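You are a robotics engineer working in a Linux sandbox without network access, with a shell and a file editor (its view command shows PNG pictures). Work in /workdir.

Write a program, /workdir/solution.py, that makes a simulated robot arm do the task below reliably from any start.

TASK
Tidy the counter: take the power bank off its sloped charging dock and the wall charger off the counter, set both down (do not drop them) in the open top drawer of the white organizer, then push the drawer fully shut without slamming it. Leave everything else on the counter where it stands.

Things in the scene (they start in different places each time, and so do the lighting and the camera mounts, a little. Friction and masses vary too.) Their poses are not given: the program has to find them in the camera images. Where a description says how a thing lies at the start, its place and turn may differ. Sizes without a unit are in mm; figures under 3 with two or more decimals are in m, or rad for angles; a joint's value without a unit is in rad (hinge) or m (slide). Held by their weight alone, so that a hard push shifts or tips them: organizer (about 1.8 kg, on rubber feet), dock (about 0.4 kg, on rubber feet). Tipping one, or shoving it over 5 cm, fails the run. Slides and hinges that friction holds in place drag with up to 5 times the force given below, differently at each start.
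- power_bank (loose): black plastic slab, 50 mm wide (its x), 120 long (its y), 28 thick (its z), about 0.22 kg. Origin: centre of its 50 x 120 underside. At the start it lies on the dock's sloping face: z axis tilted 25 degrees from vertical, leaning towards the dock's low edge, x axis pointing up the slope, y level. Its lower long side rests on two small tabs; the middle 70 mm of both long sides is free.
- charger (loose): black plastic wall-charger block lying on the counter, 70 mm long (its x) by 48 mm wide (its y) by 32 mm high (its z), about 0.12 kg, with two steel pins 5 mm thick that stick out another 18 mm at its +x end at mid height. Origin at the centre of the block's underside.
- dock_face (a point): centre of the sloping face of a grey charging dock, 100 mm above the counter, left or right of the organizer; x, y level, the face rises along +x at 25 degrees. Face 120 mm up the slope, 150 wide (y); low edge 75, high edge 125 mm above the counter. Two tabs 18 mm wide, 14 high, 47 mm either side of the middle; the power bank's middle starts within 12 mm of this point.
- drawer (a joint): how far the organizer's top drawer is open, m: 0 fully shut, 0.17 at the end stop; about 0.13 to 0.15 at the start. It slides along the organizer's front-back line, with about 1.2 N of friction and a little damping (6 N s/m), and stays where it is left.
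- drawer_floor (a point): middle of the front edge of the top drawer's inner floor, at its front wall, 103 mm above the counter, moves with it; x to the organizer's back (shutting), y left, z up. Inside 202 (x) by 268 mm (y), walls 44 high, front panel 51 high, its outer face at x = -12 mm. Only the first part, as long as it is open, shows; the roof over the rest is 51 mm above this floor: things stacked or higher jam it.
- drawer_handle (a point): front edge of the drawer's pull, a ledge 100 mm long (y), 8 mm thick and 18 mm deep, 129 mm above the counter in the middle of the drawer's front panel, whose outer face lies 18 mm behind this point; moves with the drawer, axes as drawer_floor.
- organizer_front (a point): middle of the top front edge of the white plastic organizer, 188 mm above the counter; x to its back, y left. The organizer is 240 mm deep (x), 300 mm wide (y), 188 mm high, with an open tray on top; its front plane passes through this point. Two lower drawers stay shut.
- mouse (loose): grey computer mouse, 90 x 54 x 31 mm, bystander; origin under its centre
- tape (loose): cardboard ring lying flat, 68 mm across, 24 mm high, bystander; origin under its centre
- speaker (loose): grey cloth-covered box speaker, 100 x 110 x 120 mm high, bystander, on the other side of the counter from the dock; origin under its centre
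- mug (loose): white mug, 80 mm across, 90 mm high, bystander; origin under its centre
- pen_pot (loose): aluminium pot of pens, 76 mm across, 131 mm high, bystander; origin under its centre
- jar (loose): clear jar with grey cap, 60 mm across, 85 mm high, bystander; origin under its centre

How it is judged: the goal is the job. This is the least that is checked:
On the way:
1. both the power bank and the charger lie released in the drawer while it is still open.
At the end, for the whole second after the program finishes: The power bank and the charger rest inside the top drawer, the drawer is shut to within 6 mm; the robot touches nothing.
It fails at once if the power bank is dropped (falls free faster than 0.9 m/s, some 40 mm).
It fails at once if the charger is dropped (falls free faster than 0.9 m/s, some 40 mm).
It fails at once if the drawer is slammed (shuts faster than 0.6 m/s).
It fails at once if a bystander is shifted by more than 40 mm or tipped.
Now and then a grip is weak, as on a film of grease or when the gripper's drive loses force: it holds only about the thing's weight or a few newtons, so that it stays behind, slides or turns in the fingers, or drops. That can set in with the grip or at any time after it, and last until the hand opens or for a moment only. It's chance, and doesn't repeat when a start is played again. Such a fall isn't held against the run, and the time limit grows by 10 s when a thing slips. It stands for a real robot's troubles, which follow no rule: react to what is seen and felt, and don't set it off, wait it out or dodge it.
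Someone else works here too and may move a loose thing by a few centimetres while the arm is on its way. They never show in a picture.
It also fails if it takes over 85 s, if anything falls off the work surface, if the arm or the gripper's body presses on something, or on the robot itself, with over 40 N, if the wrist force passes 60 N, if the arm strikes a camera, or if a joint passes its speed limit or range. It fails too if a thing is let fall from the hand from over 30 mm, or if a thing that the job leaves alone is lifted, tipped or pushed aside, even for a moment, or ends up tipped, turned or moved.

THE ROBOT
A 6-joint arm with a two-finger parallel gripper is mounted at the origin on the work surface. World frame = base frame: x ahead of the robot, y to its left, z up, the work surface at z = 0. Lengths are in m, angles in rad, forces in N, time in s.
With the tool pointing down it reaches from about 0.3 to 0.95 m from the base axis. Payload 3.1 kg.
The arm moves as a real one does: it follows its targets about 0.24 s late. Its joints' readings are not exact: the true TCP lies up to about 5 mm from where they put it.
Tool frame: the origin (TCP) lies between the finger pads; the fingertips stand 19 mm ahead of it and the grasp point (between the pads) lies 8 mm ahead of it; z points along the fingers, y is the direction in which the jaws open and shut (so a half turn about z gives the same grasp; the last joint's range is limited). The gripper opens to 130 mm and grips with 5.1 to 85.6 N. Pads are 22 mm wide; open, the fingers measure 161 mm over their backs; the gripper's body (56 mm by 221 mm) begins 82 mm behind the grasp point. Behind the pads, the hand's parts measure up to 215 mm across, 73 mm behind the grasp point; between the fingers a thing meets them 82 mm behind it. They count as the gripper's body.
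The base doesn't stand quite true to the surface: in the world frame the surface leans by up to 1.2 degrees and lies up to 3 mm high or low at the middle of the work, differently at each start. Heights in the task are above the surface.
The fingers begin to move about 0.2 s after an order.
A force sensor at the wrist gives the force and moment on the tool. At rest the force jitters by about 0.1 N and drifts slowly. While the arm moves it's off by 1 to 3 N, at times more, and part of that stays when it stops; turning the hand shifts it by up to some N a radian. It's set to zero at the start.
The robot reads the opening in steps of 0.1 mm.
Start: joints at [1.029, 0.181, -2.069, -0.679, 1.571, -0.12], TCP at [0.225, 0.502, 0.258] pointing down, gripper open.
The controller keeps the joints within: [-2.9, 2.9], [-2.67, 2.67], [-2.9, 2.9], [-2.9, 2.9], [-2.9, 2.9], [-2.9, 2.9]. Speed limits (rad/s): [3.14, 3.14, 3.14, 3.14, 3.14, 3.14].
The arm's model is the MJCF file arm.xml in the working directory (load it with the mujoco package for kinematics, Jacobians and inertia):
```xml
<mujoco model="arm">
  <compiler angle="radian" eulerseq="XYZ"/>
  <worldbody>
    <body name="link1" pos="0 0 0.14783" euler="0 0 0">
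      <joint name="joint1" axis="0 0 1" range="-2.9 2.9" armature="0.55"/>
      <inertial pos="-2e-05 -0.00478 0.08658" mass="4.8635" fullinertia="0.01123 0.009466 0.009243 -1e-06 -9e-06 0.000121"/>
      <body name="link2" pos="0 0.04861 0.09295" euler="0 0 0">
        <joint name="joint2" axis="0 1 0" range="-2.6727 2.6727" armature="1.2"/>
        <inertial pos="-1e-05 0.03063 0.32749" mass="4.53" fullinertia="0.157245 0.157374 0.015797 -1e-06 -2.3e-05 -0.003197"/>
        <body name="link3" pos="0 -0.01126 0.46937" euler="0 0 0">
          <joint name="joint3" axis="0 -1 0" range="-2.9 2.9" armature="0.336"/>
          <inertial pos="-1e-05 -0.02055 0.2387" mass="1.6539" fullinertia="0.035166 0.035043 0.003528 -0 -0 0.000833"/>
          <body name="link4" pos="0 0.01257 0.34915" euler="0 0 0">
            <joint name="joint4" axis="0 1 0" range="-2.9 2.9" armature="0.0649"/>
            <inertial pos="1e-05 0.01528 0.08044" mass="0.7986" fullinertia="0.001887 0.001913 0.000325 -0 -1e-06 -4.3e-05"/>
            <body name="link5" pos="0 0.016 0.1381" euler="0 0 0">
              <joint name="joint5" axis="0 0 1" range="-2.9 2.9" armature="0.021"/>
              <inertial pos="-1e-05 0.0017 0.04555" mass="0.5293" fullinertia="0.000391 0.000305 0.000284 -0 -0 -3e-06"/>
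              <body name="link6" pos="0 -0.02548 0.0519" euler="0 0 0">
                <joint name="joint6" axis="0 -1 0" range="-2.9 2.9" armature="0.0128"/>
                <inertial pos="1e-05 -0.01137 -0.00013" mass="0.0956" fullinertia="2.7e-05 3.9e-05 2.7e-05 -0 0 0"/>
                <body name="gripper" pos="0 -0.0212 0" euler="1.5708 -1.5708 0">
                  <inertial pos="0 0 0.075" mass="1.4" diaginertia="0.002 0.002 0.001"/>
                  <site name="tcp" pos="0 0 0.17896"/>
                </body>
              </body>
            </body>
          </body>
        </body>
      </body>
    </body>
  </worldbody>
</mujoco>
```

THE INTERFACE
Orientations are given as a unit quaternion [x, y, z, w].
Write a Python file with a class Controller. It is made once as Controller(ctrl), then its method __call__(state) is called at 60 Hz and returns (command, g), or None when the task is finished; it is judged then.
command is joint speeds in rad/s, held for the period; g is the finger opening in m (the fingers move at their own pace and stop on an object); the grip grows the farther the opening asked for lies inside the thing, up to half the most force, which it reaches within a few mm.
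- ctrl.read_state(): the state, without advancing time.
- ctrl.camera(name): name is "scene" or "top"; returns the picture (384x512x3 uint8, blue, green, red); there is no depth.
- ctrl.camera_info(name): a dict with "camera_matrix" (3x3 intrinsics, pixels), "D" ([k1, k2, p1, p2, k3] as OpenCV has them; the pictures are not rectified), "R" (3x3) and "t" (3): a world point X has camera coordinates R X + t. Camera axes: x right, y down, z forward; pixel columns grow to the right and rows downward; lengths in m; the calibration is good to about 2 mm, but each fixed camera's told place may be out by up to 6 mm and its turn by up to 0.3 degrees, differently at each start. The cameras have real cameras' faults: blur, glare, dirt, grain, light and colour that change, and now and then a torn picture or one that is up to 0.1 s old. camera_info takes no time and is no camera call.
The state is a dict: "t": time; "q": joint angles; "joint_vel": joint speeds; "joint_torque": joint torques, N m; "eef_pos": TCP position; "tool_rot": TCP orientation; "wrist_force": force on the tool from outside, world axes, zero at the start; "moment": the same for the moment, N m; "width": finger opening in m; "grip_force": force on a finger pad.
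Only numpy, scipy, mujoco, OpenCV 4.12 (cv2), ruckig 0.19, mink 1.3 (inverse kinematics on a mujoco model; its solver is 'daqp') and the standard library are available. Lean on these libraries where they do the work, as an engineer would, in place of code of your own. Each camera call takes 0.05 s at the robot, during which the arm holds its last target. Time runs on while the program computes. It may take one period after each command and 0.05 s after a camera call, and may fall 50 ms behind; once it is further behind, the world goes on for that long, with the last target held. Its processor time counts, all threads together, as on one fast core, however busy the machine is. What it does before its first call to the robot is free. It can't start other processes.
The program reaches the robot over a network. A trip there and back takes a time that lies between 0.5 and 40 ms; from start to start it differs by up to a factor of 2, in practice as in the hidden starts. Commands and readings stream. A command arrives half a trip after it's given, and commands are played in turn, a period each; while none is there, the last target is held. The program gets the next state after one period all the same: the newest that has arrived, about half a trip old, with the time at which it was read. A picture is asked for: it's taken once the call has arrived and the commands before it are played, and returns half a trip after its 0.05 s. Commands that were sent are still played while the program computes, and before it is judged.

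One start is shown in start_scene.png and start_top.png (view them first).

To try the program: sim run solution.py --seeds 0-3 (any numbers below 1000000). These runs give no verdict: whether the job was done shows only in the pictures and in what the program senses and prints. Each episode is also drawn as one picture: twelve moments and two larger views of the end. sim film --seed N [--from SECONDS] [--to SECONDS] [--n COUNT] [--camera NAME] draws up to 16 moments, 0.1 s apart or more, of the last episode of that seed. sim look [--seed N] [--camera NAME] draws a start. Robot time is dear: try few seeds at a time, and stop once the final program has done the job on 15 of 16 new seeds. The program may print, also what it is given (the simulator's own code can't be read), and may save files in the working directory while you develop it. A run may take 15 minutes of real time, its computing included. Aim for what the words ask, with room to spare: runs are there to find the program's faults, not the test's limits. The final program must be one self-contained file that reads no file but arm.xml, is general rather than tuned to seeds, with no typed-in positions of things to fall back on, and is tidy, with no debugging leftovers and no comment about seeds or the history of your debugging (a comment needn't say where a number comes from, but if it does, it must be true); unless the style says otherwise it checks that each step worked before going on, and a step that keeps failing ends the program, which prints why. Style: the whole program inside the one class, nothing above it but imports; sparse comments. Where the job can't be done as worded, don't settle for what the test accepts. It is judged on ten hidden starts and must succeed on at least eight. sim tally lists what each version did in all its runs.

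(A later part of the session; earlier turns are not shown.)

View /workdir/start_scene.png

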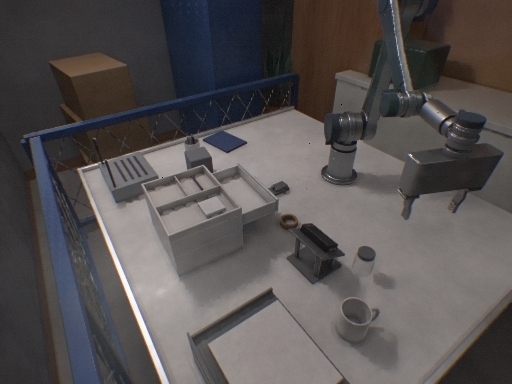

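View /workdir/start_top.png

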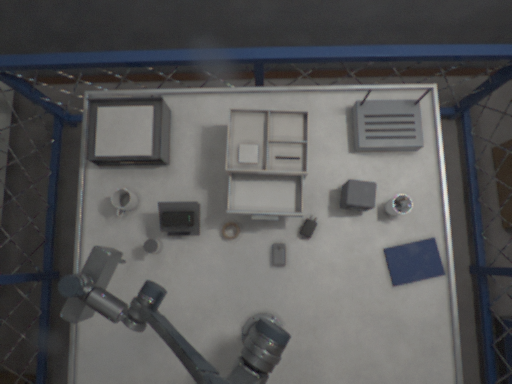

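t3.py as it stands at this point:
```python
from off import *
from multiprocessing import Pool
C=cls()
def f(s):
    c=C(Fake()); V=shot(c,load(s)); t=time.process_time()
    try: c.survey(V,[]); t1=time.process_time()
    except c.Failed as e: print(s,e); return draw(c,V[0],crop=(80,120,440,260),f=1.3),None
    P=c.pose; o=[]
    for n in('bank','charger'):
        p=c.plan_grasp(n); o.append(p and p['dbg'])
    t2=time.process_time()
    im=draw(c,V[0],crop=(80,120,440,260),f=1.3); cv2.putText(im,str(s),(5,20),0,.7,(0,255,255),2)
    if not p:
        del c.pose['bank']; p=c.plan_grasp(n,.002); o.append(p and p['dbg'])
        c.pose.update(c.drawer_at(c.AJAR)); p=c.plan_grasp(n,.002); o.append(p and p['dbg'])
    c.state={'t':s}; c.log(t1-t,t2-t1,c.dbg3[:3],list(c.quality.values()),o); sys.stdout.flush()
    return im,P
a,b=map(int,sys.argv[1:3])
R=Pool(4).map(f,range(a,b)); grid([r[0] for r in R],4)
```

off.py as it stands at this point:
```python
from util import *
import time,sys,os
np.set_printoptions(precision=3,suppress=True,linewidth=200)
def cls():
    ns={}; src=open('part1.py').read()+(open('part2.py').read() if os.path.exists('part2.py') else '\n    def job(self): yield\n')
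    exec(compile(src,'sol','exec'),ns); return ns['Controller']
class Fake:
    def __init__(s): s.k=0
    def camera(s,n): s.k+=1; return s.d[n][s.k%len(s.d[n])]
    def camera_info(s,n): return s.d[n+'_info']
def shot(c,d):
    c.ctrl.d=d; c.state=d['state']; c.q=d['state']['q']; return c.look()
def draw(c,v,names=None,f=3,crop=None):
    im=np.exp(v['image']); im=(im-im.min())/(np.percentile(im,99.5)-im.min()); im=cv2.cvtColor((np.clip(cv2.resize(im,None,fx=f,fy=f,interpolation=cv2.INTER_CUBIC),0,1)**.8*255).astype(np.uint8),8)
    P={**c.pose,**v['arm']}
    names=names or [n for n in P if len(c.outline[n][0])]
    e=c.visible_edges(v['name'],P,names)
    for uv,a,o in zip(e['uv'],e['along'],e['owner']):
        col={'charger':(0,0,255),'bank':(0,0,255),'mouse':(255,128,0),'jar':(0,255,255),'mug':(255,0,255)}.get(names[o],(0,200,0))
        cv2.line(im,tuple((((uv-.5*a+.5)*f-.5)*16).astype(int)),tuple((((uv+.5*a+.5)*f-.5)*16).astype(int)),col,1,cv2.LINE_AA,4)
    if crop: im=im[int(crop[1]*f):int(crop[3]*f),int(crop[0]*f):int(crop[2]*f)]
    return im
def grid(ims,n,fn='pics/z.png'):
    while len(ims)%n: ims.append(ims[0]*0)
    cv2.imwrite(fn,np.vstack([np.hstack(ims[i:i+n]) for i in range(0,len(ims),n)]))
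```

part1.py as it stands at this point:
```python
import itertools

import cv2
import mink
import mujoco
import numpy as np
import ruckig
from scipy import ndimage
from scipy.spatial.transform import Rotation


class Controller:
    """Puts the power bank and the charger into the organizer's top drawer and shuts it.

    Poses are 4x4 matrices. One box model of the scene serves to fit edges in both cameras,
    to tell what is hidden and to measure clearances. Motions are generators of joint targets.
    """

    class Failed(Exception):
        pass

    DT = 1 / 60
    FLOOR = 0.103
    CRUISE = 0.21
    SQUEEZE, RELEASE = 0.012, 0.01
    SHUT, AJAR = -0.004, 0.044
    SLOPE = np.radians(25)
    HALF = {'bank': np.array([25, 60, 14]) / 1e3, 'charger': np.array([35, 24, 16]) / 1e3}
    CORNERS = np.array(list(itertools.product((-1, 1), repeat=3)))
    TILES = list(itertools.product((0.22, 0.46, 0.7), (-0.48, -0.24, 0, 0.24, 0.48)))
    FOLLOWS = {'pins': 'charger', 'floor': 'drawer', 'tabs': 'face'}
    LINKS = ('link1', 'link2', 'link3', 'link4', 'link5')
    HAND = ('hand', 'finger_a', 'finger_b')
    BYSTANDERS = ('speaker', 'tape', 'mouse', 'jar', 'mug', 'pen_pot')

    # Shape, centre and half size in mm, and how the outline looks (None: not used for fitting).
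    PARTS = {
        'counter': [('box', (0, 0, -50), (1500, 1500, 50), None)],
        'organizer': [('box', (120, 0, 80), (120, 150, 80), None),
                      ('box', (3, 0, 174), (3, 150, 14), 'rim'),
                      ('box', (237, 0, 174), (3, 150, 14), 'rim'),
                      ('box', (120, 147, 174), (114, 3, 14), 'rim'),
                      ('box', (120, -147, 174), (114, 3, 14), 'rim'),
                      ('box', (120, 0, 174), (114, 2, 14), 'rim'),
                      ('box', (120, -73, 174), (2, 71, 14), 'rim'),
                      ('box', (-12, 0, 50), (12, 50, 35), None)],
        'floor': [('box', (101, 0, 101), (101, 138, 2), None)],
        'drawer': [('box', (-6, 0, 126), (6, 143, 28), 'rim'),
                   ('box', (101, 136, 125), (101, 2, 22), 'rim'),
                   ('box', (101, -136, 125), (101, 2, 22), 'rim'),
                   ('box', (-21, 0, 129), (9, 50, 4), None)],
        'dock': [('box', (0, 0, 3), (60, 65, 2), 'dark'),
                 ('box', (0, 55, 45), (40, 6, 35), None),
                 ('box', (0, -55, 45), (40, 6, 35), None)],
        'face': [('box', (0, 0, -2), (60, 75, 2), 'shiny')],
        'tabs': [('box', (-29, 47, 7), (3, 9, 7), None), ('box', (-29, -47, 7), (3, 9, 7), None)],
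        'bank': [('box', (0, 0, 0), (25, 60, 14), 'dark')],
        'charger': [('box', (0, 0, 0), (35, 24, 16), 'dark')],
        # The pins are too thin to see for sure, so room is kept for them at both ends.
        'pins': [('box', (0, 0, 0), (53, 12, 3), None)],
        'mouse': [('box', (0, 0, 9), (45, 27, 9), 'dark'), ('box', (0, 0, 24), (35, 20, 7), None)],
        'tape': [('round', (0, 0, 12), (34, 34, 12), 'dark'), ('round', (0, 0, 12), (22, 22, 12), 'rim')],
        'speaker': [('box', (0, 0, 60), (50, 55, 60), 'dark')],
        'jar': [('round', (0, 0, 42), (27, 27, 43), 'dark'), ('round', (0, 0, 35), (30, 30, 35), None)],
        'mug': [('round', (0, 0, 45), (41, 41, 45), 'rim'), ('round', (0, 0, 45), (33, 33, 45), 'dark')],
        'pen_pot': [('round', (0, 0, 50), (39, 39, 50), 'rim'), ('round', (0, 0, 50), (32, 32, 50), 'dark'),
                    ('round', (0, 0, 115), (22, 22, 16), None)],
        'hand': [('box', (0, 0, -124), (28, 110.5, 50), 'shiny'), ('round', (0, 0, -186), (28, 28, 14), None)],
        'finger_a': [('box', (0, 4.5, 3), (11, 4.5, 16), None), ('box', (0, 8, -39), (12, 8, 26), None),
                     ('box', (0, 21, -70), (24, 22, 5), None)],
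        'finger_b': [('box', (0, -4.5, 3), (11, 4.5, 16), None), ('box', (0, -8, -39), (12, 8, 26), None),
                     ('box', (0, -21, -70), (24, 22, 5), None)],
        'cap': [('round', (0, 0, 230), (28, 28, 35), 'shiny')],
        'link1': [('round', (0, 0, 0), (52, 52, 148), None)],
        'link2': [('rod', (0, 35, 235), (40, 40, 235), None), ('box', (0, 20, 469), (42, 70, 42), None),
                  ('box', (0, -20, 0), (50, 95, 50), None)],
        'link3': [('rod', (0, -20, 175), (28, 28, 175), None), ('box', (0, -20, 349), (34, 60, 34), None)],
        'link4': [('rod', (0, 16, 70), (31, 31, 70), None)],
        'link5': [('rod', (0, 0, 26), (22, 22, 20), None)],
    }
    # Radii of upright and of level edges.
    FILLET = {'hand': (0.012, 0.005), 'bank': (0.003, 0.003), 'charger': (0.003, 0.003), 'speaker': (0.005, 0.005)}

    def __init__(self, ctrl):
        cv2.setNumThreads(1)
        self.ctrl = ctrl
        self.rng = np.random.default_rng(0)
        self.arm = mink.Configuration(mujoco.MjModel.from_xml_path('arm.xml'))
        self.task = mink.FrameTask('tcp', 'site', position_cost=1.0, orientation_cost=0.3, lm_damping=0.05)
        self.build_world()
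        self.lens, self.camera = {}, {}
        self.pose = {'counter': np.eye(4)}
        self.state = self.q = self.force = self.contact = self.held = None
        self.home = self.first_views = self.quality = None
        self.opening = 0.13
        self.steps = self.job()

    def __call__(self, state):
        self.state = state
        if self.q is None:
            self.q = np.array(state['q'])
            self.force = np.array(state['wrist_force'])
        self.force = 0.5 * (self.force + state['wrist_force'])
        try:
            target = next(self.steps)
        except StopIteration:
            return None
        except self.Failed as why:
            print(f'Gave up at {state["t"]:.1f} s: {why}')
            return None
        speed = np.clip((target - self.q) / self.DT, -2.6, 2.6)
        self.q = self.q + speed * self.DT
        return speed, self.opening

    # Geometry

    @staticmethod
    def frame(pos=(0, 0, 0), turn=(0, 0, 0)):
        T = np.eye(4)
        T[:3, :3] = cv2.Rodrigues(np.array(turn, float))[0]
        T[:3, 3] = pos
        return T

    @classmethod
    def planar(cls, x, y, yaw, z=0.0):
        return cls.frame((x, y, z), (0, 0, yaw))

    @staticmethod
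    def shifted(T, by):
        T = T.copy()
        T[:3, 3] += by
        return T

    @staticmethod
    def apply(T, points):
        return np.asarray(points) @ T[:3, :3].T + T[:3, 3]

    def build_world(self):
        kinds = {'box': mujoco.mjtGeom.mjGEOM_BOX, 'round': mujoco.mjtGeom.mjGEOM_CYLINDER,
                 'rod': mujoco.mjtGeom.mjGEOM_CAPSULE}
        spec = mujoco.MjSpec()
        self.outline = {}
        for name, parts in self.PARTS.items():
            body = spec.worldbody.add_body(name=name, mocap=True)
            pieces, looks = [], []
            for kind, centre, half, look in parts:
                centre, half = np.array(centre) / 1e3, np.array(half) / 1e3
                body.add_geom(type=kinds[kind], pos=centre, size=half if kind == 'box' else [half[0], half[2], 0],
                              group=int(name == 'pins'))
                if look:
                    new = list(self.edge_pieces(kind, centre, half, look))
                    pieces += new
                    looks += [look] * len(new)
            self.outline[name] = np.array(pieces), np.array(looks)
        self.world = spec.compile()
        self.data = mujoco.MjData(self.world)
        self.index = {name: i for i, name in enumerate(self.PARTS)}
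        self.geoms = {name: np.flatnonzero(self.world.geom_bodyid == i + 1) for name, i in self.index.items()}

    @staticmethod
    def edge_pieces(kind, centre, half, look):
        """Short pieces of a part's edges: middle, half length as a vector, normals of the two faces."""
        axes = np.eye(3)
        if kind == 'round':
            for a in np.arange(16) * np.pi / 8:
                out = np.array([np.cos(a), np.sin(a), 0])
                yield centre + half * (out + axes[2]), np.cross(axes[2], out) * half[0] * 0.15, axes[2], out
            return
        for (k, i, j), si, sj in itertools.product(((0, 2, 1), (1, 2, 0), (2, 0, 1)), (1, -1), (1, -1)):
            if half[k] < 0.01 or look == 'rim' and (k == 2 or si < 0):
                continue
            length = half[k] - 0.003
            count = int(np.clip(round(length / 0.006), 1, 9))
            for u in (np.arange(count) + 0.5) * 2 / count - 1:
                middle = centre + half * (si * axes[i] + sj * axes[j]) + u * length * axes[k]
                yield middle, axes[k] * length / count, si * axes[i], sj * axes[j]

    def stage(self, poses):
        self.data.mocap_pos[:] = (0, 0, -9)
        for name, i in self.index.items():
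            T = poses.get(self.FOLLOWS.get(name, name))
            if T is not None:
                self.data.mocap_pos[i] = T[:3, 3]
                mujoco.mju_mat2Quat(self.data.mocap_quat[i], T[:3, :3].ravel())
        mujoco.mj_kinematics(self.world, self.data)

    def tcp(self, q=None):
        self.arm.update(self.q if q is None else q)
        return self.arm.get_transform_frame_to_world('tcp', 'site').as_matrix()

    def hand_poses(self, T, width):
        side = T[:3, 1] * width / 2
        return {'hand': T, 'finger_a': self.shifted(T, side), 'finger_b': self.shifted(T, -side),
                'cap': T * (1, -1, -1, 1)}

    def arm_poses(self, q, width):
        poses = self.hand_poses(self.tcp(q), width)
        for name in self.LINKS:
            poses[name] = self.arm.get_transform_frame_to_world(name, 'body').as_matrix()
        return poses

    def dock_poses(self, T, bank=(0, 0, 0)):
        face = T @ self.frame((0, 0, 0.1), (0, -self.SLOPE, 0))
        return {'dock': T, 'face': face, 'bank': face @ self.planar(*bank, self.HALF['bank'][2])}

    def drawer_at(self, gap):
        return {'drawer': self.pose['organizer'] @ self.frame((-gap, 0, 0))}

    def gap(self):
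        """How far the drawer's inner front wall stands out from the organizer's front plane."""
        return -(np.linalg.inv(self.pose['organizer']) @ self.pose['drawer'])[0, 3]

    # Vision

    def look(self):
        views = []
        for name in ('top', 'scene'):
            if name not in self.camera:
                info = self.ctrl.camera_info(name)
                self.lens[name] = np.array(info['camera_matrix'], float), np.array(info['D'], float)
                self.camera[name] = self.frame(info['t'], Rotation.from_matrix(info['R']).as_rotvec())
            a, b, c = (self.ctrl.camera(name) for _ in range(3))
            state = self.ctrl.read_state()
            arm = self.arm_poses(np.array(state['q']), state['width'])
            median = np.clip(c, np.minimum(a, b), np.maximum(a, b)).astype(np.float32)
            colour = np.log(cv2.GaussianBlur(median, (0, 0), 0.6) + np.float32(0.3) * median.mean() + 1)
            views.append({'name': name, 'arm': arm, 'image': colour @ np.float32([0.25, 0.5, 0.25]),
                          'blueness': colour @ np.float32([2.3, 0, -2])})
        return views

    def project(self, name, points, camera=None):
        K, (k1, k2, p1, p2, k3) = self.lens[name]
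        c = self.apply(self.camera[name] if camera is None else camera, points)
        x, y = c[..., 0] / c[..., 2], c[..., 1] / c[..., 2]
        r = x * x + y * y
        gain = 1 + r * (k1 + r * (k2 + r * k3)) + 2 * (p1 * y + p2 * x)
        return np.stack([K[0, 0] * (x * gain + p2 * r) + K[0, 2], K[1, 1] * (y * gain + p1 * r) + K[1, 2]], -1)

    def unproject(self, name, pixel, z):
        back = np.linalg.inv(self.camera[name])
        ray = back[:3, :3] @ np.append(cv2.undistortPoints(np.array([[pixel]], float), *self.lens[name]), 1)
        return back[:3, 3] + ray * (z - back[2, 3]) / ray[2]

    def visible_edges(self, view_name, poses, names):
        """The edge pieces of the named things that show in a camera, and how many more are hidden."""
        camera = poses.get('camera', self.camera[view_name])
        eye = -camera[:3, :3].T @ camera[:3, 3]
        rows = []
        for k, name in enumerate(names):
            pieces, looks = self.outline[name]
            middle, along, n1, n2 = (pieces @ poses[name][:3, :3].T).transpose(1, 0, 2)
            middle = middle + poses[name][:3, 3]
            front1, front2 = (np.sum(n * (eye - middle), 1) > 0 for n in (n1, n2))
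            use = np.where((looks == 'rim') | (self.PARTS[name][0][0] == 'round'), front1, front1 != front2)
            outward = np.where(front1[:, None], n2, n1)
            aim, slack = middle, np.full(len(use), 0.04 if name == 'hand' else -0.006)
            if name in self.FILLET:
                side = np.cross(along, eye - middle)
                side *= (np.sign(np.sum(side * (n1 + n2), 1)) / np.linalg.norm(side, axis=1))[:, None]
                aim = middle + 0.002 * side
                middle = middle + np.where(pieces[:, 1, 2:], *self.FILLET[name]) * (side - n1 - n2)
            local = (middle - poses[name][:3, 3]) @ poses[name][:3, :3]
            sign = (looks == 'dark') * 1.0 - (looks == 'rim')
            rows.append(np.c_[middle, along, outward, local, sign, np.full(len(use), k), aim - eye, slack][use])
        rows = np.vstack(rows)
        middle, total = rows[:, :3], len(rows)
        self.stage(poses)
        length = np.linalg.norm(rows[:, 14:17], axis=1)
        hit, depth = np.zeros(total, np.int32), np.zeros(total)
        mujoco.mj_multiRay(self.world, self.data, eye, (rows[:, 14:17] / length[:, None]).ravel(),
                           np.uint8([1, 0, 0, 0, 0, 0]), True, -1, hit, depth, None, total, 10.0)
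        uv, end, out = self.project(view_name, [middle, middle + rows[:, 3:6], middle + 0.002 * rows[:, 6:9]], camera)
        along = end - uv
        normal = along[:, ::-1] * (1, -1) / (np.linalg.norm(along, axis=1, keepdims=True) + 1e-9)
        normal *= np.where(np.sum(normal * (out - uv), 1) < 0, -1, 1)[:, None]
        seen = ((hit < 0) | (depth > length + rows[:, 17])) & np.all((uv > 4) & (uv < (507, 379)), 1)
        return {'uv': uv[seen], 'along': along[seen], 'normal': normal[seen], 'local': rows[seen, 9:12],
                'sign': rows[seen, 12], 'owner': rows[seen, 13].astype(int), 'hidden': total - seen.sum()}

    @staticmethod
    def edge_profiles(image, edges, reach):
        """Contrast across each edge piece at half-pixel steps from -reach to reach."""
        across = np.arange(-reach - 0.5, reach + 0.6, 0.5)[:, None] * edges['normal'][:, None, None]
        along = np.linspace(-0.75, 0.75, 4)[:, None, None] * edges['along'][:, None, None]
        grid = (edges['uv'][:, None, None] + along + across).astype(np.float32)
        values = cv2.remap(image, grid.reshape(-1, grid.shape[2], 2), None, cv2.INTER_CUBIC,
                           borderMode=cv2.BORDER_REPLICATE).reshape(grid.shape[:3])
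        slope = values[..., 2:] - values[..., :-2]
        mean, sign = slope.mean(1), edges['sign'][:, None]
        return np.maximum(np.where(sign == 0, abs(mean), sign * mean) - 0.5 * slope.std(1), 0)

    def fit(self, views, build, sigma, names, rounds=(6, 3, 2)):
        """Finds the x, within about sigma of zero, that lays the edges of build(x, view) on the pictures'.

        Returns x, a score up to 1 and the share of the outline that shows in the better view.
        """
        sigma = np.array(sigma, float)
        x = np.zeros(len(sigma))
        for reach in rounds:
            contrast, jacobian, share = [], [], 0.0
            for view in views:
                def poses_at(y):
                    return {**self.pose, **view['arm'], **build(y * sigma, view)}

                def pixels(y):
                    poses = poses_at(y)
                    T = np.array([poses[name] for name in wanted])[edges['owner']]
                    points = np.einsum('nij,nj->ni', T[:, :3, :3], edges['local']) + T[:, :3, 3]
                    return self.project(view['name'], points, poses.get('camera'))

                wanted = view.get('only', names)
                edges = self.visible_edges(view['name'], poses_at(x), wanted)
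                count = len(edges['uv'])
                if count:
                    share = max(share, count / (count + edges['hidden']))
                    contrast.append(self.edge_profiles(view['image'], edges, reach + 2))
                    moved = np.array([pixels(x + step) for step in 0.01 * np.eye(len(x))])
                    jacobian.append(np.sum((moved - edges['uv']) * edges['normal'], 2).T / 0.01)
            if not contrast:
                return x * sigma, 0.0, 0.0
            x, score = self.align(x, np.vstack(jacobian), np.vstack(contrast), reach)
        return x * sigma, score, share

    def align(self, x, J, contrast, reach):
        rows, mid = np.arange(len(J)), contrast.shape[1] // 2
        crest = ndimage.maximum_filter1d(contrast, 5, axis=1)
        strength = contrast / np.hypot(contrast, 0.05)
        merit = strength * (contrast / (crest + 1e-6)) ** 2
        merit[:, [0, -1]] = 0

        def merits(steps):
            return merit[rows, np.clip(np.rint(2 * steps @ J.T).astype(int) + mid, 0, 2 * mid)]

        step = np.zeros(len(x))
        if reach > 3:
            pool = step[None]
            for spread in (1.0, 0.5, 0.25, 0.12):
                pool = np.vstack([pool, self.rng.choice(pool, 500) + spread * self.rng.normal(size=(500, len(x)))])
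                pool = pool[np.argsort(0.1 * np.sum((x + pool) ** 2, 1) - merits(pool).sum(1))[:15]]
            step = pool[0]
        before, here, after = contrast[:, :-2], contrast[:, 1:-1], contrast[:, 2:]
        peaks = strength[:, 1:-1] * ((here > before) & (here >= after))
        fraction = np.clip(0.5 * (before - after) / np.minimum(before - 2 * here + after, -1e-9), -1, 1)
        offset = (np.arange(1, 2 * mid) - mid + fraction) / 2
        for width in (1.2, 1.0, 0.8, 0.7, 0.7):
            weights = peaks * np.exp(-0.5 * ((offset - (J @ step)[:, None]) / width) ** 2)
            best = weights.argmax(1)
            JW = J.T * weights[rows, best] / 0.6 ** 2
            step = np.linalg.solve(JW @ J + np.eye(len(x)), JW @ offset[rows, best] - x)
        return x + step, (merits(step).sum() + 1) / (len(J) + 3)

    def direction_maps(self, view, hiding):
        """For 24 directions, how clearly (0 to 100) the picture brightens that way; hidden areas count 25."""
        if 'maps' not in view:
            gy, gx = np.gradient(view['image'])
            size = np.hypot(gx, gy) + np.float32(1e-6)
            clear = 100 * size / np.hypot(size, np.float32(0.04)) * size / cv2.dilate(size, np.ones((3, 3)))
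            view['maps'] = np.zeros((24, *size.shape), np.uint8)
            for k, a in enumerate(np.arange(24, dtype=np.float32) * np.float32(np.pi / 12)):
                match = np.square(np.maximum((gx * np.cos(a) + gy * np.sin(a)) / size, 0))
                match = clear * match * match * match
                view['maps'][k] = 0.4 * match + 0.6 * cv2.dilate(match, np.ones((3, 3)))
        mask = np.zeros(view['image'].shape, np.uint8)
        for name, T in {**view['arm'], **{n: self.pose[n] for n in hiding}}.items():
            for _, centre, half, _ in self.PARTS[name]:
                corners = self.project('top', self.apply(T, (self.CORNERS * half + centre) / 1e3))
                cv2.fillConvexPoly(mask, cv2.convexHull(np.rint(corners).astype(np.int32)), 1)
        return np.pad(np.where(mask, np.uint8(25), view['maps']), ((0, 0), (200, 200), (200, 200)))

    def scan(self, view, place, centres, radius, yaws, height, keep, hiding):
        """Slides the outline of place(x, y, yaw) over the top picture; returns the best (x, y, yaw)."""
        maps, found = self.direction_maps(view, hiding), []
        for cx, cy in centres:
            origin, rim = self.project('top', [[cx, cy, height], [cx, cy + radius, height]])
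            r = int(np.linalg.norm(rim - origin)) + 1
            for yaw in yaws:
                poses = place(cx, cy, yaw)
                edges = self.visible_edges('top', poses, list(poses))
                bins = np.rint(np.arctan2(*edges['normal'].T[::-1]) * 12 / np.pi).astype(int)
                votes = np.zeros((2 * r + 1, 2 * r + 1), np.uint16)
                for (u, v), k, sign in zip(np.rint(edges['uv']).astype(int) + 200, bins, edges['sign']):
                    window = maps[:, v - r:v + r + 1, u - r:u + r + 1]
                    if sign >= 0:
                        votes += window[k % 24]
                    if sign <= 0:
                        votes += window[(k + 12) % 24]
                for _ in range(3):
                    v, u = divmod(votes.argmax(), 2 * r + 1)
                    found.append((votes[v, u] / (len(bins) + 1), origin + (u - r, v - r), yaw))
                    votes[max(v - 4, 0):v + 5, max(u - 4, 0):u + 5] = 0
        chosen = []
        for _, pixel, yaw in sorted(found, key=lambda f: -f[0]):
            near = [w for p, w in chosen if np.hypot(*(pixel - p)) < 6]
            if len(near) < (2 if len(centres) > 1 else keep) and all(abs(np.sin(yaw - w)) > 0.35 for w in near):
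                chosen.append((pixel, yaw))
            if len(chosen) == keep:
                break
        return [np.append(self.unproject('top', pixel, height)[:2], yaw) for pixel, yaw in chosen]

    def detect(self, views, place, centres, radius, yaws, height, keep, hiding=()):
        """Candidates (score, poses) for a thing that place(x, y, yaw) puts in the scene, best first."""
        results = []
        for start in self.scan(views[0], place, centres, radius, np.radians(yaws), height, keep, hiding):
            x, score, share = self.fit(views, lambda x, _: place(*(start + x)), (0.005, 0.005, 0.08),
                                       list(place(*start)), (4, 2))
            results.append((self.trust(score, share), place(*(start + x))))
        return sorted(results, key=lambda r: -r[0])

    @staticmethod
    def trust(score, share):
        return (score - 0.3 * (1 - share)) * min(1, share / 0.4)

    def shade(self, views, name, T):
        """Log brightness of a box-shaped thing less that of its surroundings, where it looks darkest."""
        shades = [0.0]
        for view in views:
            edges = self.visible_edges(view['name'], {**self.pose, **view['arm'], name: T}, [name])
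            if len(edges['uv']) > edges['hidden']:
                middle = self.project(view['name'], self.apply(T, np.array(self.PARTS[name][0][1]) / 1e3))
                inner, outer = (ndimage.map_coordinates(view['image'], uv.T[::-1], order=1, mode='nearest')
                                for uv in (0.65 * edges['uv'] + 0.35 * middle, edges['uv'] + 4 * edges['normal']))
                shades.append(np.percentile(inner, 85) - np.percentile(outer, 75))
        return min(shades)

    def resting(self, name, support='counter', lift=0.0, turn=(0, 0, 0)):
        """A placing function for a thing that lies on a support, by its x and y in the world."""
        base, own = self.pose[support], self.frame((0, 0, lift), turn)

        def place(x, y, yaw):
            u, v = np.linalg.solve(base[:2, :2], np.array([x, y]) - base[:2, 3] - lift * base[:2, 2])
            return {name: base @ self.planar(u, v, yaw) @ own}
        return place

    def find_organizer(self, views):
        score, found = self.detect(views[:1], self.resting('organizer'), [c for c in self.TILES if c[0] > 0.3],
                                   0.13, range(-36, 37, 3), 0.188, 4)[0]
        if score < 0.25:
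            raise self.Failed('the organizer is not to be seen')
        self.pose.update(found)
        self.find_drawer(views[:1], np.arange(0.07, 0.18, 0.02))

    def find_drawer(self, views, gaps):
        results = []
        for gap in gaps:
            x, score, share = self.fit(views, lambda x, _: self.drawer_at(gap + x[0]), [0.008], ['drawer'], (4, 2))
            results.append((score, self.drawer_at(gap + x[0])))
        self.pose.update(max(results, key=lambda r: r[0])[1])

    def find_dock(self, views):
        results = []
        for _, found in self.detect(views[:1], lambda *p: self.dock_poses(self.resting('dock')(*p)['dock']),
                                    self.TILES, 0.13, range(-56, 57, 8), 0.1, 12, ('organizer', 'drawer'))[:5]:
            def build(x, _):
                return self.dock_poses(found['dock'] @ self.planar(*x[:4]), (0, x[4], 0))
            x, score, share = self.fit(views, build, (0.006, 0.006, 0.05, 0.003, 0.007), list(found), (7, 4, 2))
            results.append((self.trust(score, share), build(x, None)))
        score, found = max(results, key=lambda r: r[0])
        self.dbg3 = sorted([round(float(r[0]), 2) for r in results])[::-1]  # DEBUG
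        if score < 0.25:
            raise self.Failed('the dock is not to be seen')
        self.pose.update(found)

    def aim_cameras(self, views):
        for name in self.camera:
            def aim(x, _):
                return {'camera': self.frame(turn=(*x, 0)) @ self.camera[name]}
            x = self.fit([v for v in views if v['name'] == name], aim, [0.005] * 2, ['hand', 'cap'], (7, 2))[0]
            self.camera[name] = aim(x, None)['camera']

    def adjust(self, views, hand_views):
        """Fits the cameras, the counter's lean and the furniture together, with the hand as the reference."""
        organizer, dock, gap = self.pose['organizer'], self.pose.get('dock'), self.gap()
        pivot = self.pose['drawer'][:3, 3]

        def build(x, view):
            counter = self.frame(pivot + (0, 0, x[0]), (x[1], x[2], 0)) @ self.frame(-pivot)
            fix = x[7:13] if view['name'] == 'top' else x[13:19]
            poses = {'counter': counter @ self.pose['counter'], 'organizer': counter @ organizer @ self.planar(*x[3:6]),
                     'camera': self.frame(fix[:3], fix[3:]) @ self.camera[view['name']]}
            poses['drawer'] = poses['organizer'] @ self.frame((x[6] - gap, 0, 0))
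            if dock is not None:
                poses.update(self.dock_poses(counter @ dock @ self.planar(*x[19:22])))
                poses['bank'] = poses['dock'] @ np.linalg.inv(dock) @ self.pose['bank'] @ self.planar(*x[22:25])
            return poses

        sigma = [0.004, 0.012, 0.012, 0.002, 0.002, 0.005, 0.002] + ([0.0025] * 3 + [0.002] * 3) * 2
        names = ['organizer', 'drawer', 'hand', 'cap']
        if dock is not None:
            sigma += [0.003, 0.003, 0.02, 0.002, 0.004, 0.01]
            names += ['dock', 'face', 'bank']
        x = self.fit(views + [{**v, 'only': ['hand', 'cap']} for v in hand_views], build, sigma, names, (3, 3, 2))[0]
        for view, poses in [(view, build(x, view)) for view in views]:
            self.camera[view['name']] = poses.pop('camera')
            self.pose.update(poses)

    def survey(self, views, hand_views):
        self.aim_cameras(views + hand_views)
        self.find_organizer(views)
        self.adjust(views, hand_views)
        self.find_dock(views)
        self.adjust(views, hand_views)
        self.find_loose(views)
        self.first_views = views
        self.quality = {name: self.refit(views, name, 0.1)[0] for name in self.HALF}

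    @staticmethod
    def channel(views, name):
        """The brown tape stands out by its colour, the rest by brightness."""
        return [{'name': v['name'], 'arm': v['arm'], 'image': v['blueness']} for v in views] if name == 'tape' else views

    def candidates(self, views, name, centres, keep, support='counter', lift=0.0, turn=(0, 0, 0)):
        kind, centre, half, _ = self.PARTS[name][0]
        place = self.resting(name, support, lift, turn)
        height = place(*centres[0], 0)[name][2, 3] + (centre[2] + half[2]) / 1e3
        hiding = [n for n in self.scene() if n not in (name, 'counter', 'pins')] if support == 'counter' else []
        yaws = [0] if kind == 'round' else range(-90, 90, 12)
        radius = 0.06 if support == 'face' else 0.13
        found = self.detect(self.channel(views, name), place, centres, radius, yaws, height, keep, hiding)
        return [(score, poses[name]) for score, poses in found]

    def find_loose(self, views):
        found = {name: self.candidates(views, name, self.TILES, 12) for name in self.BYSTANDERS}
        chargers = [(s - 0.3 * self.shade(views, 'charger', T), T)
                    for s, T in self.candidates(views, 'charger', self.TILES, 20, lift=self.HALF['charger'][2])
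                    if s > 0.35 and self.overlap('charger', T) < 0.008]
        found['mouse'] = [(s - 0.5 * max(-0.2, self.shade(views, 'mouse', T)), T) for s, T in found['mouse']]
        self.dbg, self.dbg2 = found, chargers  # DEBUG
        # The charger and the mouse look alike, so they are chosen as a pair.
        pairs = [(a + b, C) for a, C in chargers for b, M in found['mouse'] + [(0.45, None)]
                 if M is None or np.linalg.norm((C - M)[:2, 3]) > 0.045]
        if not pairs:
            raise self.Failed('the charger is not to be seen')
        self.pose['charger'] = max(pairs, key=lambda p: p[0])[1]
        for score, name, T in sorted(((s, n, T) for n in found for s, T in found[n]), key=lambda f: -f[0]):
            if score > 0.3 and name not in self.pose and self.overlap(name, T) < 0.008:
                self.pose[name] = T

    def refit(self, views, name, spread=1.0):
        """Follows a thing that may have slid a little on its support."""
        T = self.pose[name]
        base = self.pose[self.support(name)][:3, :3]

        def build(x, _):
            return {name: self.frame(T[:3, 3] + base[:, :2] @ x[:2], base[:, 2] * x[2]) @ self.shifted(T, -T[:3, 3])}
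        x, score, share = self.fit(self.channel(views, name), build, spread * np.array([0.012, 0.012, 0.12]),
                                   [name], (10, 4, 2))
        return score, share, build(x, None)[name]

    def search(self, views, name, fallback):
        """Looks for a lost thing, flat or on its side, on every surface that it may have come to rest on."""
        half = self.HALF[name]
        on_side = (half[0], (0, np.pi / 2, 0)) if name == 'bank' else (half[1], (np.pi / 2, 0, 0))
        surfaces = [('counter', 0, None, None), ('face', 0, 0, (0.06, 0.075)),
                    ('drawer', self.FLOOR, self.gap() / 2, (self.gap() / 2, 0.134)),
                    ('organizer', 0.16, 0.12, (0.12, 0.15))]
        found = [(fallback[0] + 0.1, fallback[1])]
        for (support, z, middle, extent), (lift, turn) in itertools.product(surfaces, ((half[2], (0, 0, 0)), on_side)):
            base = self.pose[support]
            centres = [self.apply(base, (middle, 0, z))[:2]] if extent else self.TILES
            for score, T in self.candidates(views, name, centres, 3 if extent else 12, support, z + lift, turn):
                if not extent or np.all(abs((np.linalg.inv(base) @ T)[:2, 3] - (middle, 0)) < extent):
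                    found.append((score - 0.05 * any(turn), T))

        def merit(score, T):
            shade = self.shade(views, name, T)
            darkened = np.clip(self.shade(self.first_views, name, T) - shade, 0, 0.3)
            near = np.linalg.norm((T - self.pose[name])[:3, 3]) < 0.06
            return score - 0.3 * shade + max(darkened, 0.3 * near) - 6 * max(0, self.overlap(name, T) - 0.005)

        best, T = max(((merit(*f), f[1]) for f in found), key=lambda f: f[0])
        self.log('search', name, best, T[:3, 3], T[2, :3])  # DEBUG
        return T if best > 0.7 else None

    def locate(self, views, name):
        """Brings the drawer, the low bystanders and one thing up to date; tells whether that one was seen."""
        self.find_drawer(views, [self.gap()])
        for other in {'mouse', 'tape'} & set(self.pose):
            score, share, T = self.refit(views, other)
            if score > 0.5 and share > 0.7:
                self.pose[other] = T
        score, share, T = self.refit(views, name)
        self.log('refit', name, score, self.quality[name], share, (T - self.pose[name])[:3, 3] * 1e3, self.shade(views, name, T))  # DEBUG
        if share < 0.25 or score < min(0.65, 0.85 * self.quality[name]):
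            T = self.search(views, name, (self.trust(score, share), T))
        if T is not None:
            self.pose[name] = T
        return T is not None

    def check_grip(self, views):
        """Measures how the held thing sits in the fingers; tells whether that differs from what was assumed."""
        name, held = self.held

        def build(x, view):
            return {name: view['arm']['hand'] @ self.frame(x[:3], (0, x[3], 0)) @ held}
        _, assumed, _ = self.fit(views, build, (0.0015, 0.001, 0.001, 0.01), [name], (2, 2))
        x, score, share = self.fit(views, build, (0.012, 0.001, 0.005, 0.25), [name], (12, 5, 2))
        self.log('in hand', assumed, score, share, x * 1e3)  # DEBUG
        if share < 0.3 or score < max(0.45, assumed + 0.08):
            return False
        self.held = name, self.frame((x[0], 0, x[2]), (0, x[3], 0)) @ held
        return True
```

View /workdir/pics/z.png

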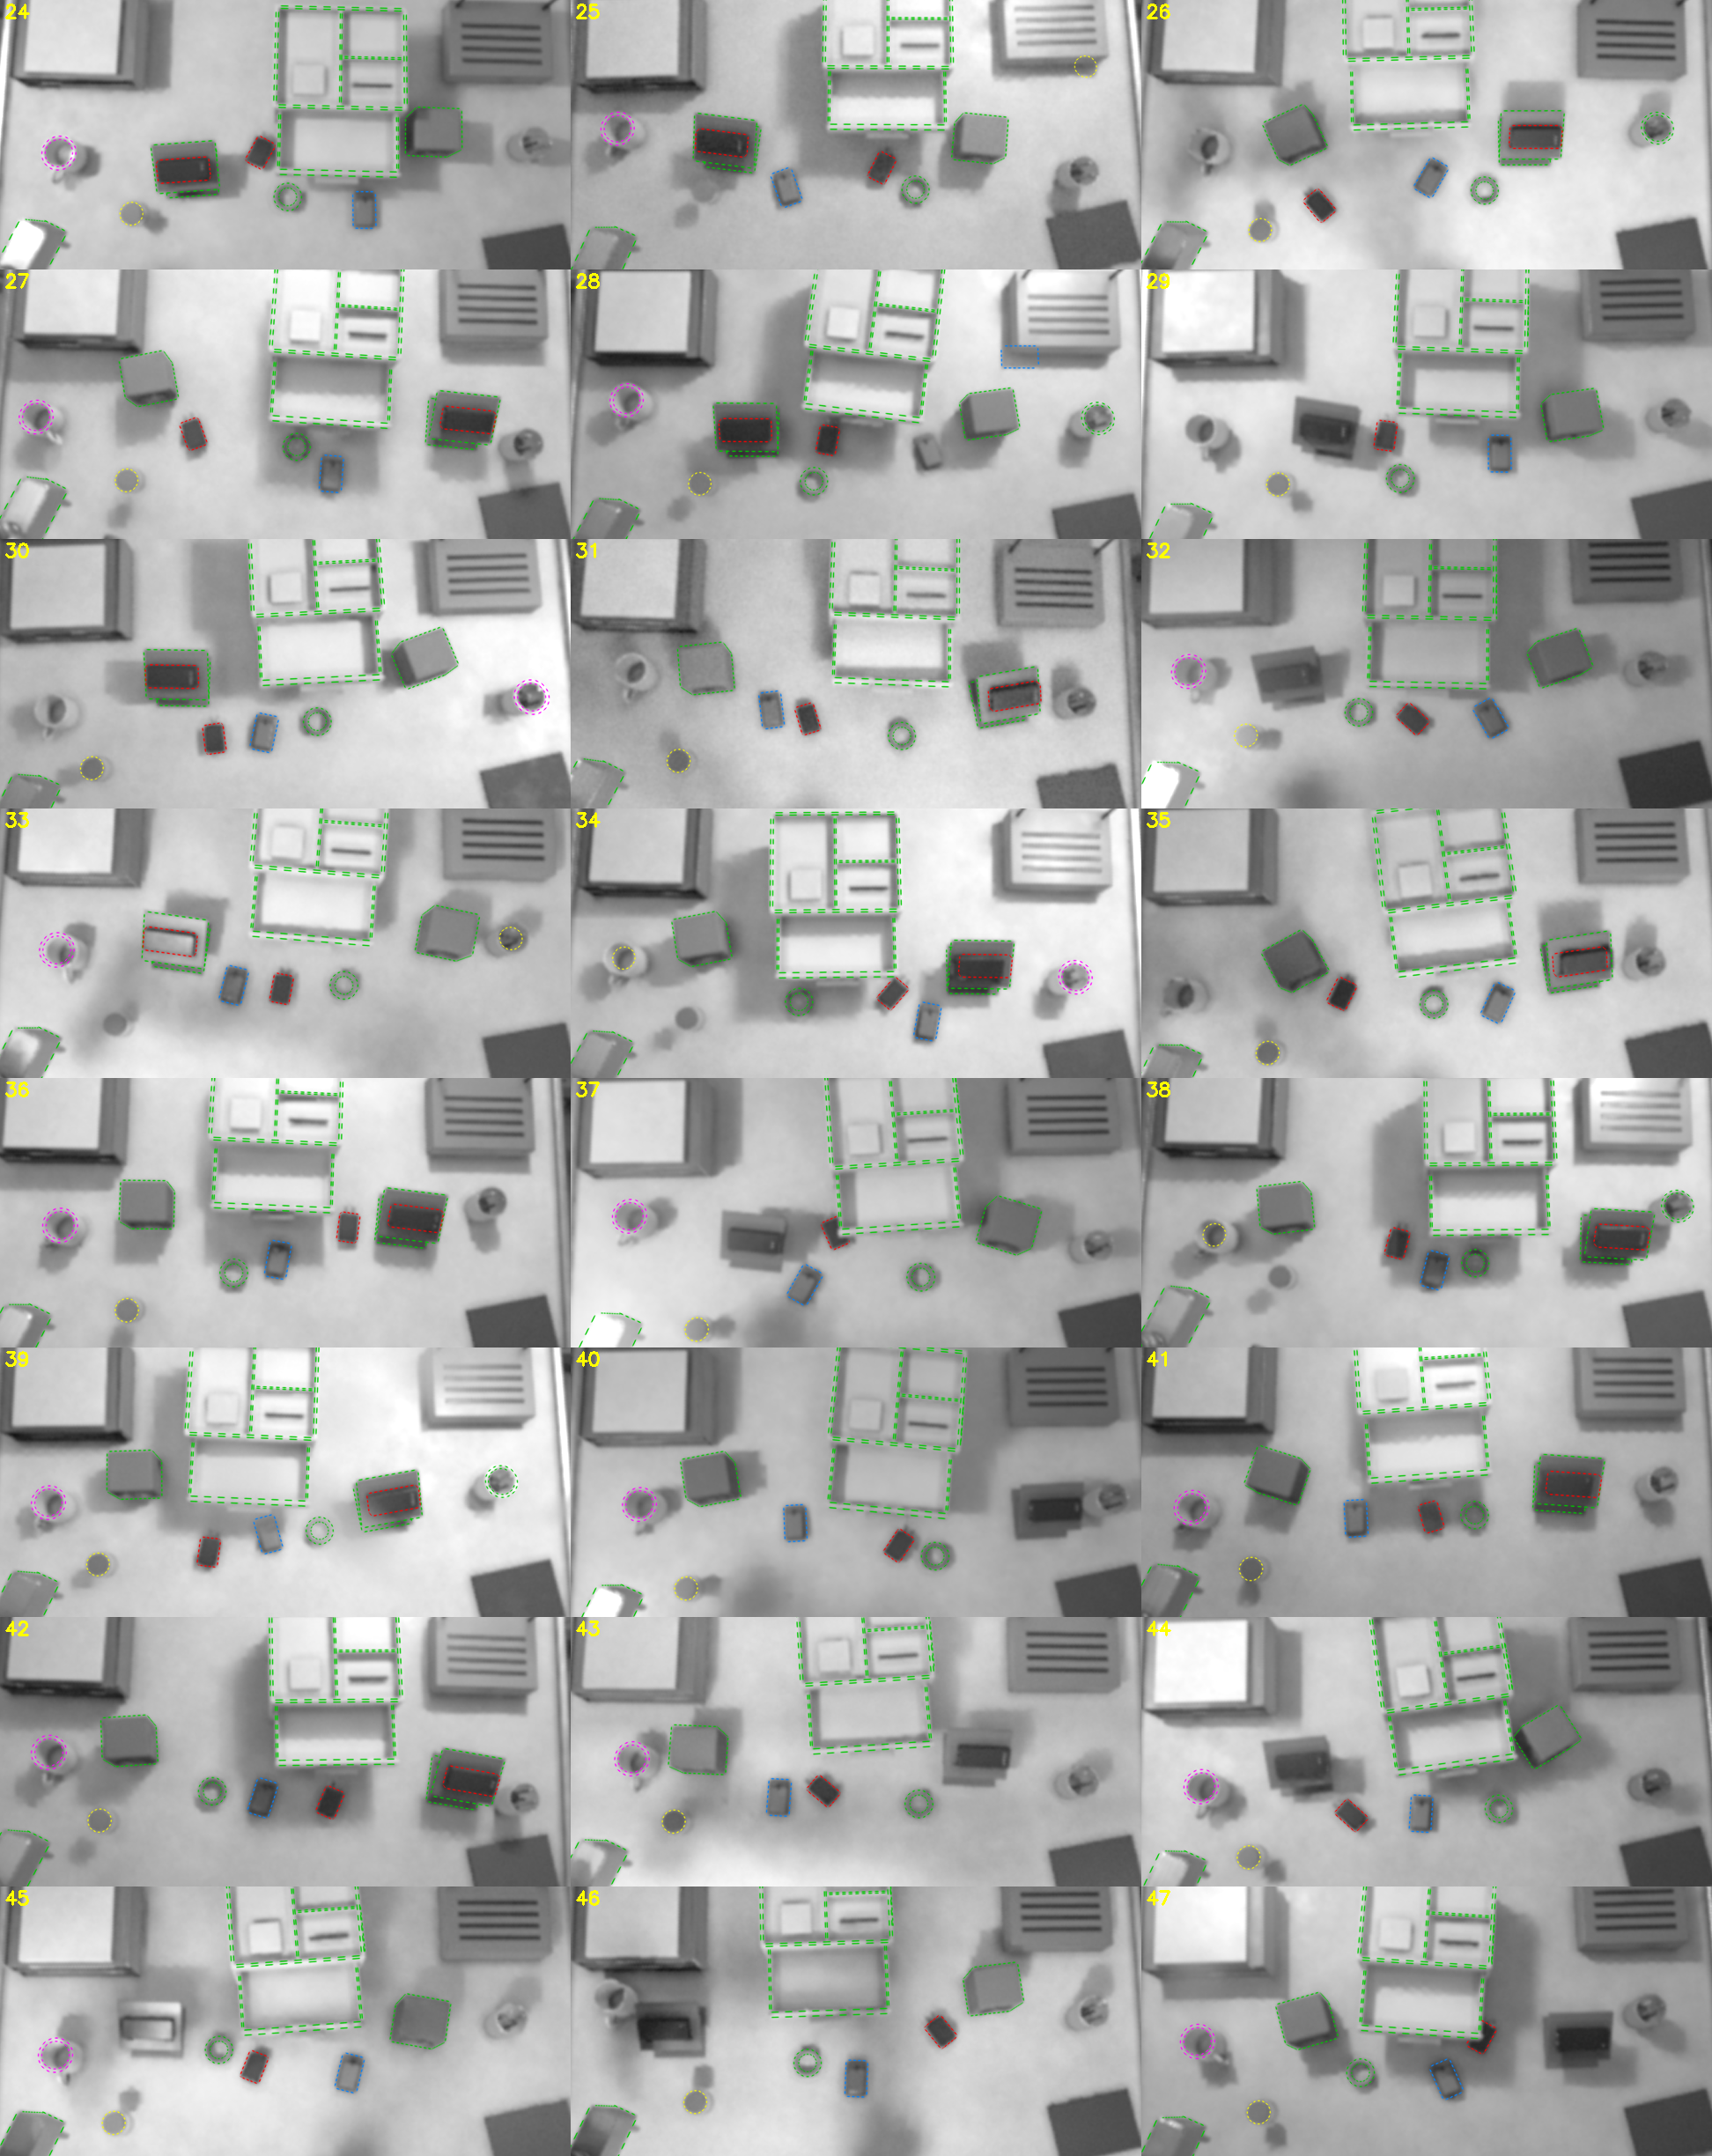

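```bash
cd /workdir; grep -q read_state off.py || sed -i "s/    def camera_info(s,n)/    def read_state(s): return s.d['state']\n&/" off.py; export OMP_NUM_THREADS=1; python t3.py 0 48 | sort -n | tr -d '()'
```

```text
multiprocessing.pool.RemoteTraceback: 
"""
Traceback (most recent call last):
  File "/workdir/t3.py", line 6, in f
    try: c.survey(V,[]); t1=time.process_time()
         ~~~~~~~~^^^^^^
  File "sol", line 502, in survey
  File "sol", line 522, in find_loose
  File "sol", line 518, in candidates
  File "sol", line 403, in detect
  File "sol", line 372, in scan
  File "sol", line 364, in direction_maps
KeyError: 'floor'
"""

The above exception was the direct cause of the following exception:

Traceback (most recent call last):
  File "/workdir/t3.py", line 19, in <module>
    R=Pool(4).map(f,range(a,b)); grid([r[0] for r in R],4)
KeyError: 'floor'
```

```bash
cd /workdir; sed -i "s/{n: self.pose\[n\] for n in hiding}/{n: self.pose[self.FOLLOWS.get(n, n)] for n in hiding}/; s/12, ('organizer', 'drawer'))/12, ('organizer', 'floor'))/" part1.py; export OMP_NUM_THREADS=1; python t3.py 0 48 | sort -n | tr -d '()'
```

```text
0.0 1.272 0.033 [0.36, 0.22, 0.12] [0.49, 0.49] [20.0, 0.0, 0, 0, 25.18, 20.0, 3.59, 0, 0, 24.01]
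1.0 1.297 0.022 [0.61, 0.61, 0.26] [0.70, 0.65] [20.0, 0.0, 0, 0, 24.09, 20.0, 0.0, 0, 0, 0.90]
2.0 1.351 0.085 [0.66, 0.65, 0.46] [0.70, 0.64] [20.0, 0.0, 0, 0, 24.41, None, None, 20.0, 2.4, 0, 0, 15.35]
3.0 1.32 0.034 [0.55, 0.33, 0.3] [0.66, 0.64] [18.11, 0.0, 0, 0, 25.59, 20.0, 3.59, 0, 0, 24.47]
4.0 1.302 0.028 [0.54, 0.54, 0.3] [0.62, 0.70] [20.0, 0.0, 0, 0, 24.75, 20.0, 0.0, -0.02, 0, 0.33]
5.0 1.297 0.022 [0.57, 0.56, 0.33] [0.70, 0.74] [20.0, 0.0, 0, 0, 24.38, 20.0, 0.0, 0, 0, 1.09]
6.0 1.326 0.024 [0.61, 0.61, 0.34] [0.78, 0.65] [20.0, 0.0, 0, 0, 24.44, 20.0, 0.0, 0, 0, 0.63]
7.0 1.318 0.103 [0.61, 0.61, 0.3] [0.60, 0.70] [20.0, 0.0, 0, 0, 25.65, 16.17, 12.35, 0, 0, 24.16]
8.0 1.319 0.044 [0.54, 0.53, 0.29] [0.73, 0.73] [20.0, 0.0, 0, 0, 24.49, 20.0, 7.85, 0, 0, 23.62]
9.0 1.385 0.094 [0.54, 0.28, 0.27] [0.73, 0.73] [20.0, 2.25, 0, 0, 24.00, None, 2.88, 14.65, 0, 0, 14.91, 6.21, 12.35, 0, 0, 24.99]
10.0 1.283 0.026 [0.53, 0.42, 0.28] [0.72, 0.71] [17.78, 0.0, 0, 0, 24.34, 20.0, 0.0, 0, 0, 0.66]
11.0 1.357 0.022 [0.54, 0.54, 0.28] [0.62, 0.79] [19.98, 0.0, 0, 0, 25.77, 19.15, 0.0, 0, 0, 0.82]
12.0 1.346 0.081 [0.64, 0.33, 0.27] [0.72, 0.67] [20.0, 0.0, 0, 0, 25.20, None, None, 20.0, 0.0, 0, 0, 0.68]
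13.0 1.302 0.073 [0.56, 0.29, 0.28] [0.59, 0.60] [20.0, 0.0, 0, 0, 23.94, None, 2.94, 12.35, 0, 0, 22.97, 2.94, 12.35, 0, 0, 22.97]
14.0 1.297 0.047 [0.54, 0.3, 0.25] [0.57, 0.66] [20.0, 0.0, 0, 0, 25.29, 18.68, 2.4, 0, 0, 16.10]
15.0 1.321 0.024 [0.58, 0.58, 0.28] [0.62, 0.66] [19.35, 0.0, 0, 0, 25.27, 20.0, 0.0, 0, 0, 1.01]
16.0 1.292 0.029 [0.57, 0.57, 0.26] [0.77, 0.72] [20.0, 2.25, 0, 0, 24.52, 20.0, 0.0, 0, 0, 0.76]
17.0 1.273 0.083 [0.6, 0.6, 0.35] [0.70, 0.61] [18.97, 0.0, 0, 0, 24.55, None, 7.52, 12.35, 0, 0, 23.56, 20.0, 0.0, 0, 0, 0.85]
18.0 1.309 0.083 [0.55, 0.3, 0.29] [0.68, 0.74] [18.19, 0.0, 0, 0, 25.87, None, None, 18.45, 7.95, 0, 0, 7.03]
19.0 1.305 0.037 [0.57, 0.56, 0.32] [0.62, 0.64] [20.0, 0.0, 0, 0, 24.93, 19.31, 5.85, 0, 0, 24.50]
20.0 1.292 0.041 [0.6, 0.6, 0.43] [0.66, 0.72] [20.0, 0.0, 0, 0, 25.56, 20.0, 2.4, -0.02, -0.04, 16.77]
21.0 1.311 0.09 [0.54, 0.29, 0.22] [0.60, 0.69] [20.0, 0.0, 0, 0, 23.98, None, None, None]
22.0 1.296 0.025 [0.59, 0.58, 0.57] [0.64, 0.61] [20.0, 0.0, 0, 0, 24.01, 20.0, 0.0, 0, 0, 1.13]
23.0 1.281 0.084 [0.58, 0.58, 0.58] [0.62, 0.72] [20.0, 0.0, 0, 0, 25.21, None, 4.68, 12.35, 0, 0, 24.16, 17.27, 9.95, 0, 0, 8.04]
24.0 1.29 0.087 [0.66, 0.66, 0.3] [0.69, 0.62] [20.0, 0.0, 0, 0, 25.34, None, None, 14.01, 4.5, -0.05, 0, 0.50]
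25.0 1.335 0.031 [0.57, 0.57, 0.3] [0.74, 0.67] [20.0, 0.0, 0, 0, 23.75, 16.64, 2.4, 0, 0, 14.88]
26.0 1.283 0.027 [0.58, 0.58, 0.38] [0.73, 0.65] [20.0, 0.0, 0, 0, 24.40, 20.0, 1.2, 0, 0, 7.17]
27.0 1.311 0.022 [0.64, 0.64, 0.35] [0.69, 0.75] [20.0, 0.0, 0, 0, 25.25, 20.0, 0.0, 0, 0, 0.46]
28.0 1.322 0.071 [0.53, 0.53, 0.29] [0.67, 0.64] [20.0, 0.0, 0, 0, 25.48, 17.14, 6.9, -0.02, 0.04, 16.47]
29.0 1.278 0.086 [0.64, 0.32, 0.31] [0.72, 0.62] [20.0, 0.0, 0, 0, 24.72, None, 5.56, 8.1, 0, 0, 23.48, 5.56, 8.1, 0, 0, 23.48]
30.0 1.312 0.023 [0.58, 0.58, 0.26] [0.72, 0.54] [20.0, 0.0, 0, 0, 25.03, 20.0, 0.0, 0, 0, 0.79]
31.0 1.331 0.053 [0.67, 0.48, 0.34] [0.80, 0.58] [19.53, 0.0, 0, 0, 26.06, 19.90, 7.75, 0, 0, 1.15]
32.0 1.313 0.106 [0.55, 0.36, 0.25] [0.61, 0.72] [20.0, 0.0, 0, 0, 24.99, None, None, 20.0, 0.0, 0, 0, 0.24]
33.0 1.307 0.023 [0.56, 0.31, 0.3] [0.69, 0.72] [20.0, 0.0, 0, 0, 24.35, 20.0, 0.0, 0, 0, 0.82]
34.0 1.299 0.091 [0.56, 0.33, 0.3] [0.57, 0.67] [20.0, 4.25, 0, 0, 24.50, None, None, 20.0, 0.0, 0, 0, 0.65]
35.0 1.283 0.072 [0.64, 0.3, 0.28] [0.79, 0.72] [19.07, 0.0, 0, 0, 24.94, None, None, None]
36.0 1.317 0.098 [0.58, 0.32, 0.29] [0.65, 0.67] [20.0, 0.0, 0, 0, 24.24, 14.36, 9.35, 0, 0, 23.25]
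37.0 1.293 0.087 [0.55, 0.28, 0.27] [0.66, 0.64] [20.0, 0.0, 0, 0, 24.15, None, None, 18.29, 3.59, 0, 0, 22.43]
38.0 1.292 0.032 [0.52, 0.52, 0.31] [0.56, 0.66] [20.0, 0.0, 0, 0, 25.55, 20.0, 3.59, 0, 0, 24.64]
39.0 1.31 0.025 [0.54, 0.27, 0.16] [0.60, 0.63] [20.0, 0.0, 0, 0, 25.54, 20.0, 0.0, 0, 0, 0.82]
40.0 1.293 0.281 [0.61, 0.25, 0.23] [0.78, 0.75] [20.0, 0.0, 0, 0, 23.62, 12.39, 9.95, -0.02, -0.04, 6.99]
41.0 1.342 0.039 [0.55, 0.31, 0.29] [0.55, 0.62] [18.84, 0.0, 0, 0, 25.34, 20.0, 1.2, -0.02, 0, 8.06]
42.0 1.303 0.045 [0.54, 0.29, 0.22] [0.62, 0.70] [20.0, 0.0, 0, 0, 24.62, 20.0, 2.4, -0.02, -0.04, 15.52]
43.0 1.292 0.083 [0.59, 0.27, 0.26] [0.78, 0.66] [18.02, 0.0, 0, 0, 25.11, 11.53, 12.35, 0, 0, 23.95]
44.0 1.307 0.03 [0.56, 0.56, 0.55] [0.58, 0.69] [20.0, 2.25, 0, 0, 25.20, 20.0, 0.0, 0, 0, 0.64]
45.0 1.35 0.045 [0.57, 0.56, 0.39] [0.67, 0.61] [20.0, 0.0, 0, 0, 24.90, 20.0, 4.7, -0.02, 0, 7.92]
46.0 1.304 0.087 [0.56, 0.28, 0.21] [0.67, 0.63] [20.0, 0.0, 0, 0, 24.83, 13.43, 12.35, 0, 0, 23.59]
47.0 1.335 0.081 [0.56, 0.56, 0.3] [0.68, 0.66] [20.0, 0.0, 0, 0, 24.74, None, None, 20.0, 3.59, 0, 0, 23.99]
```

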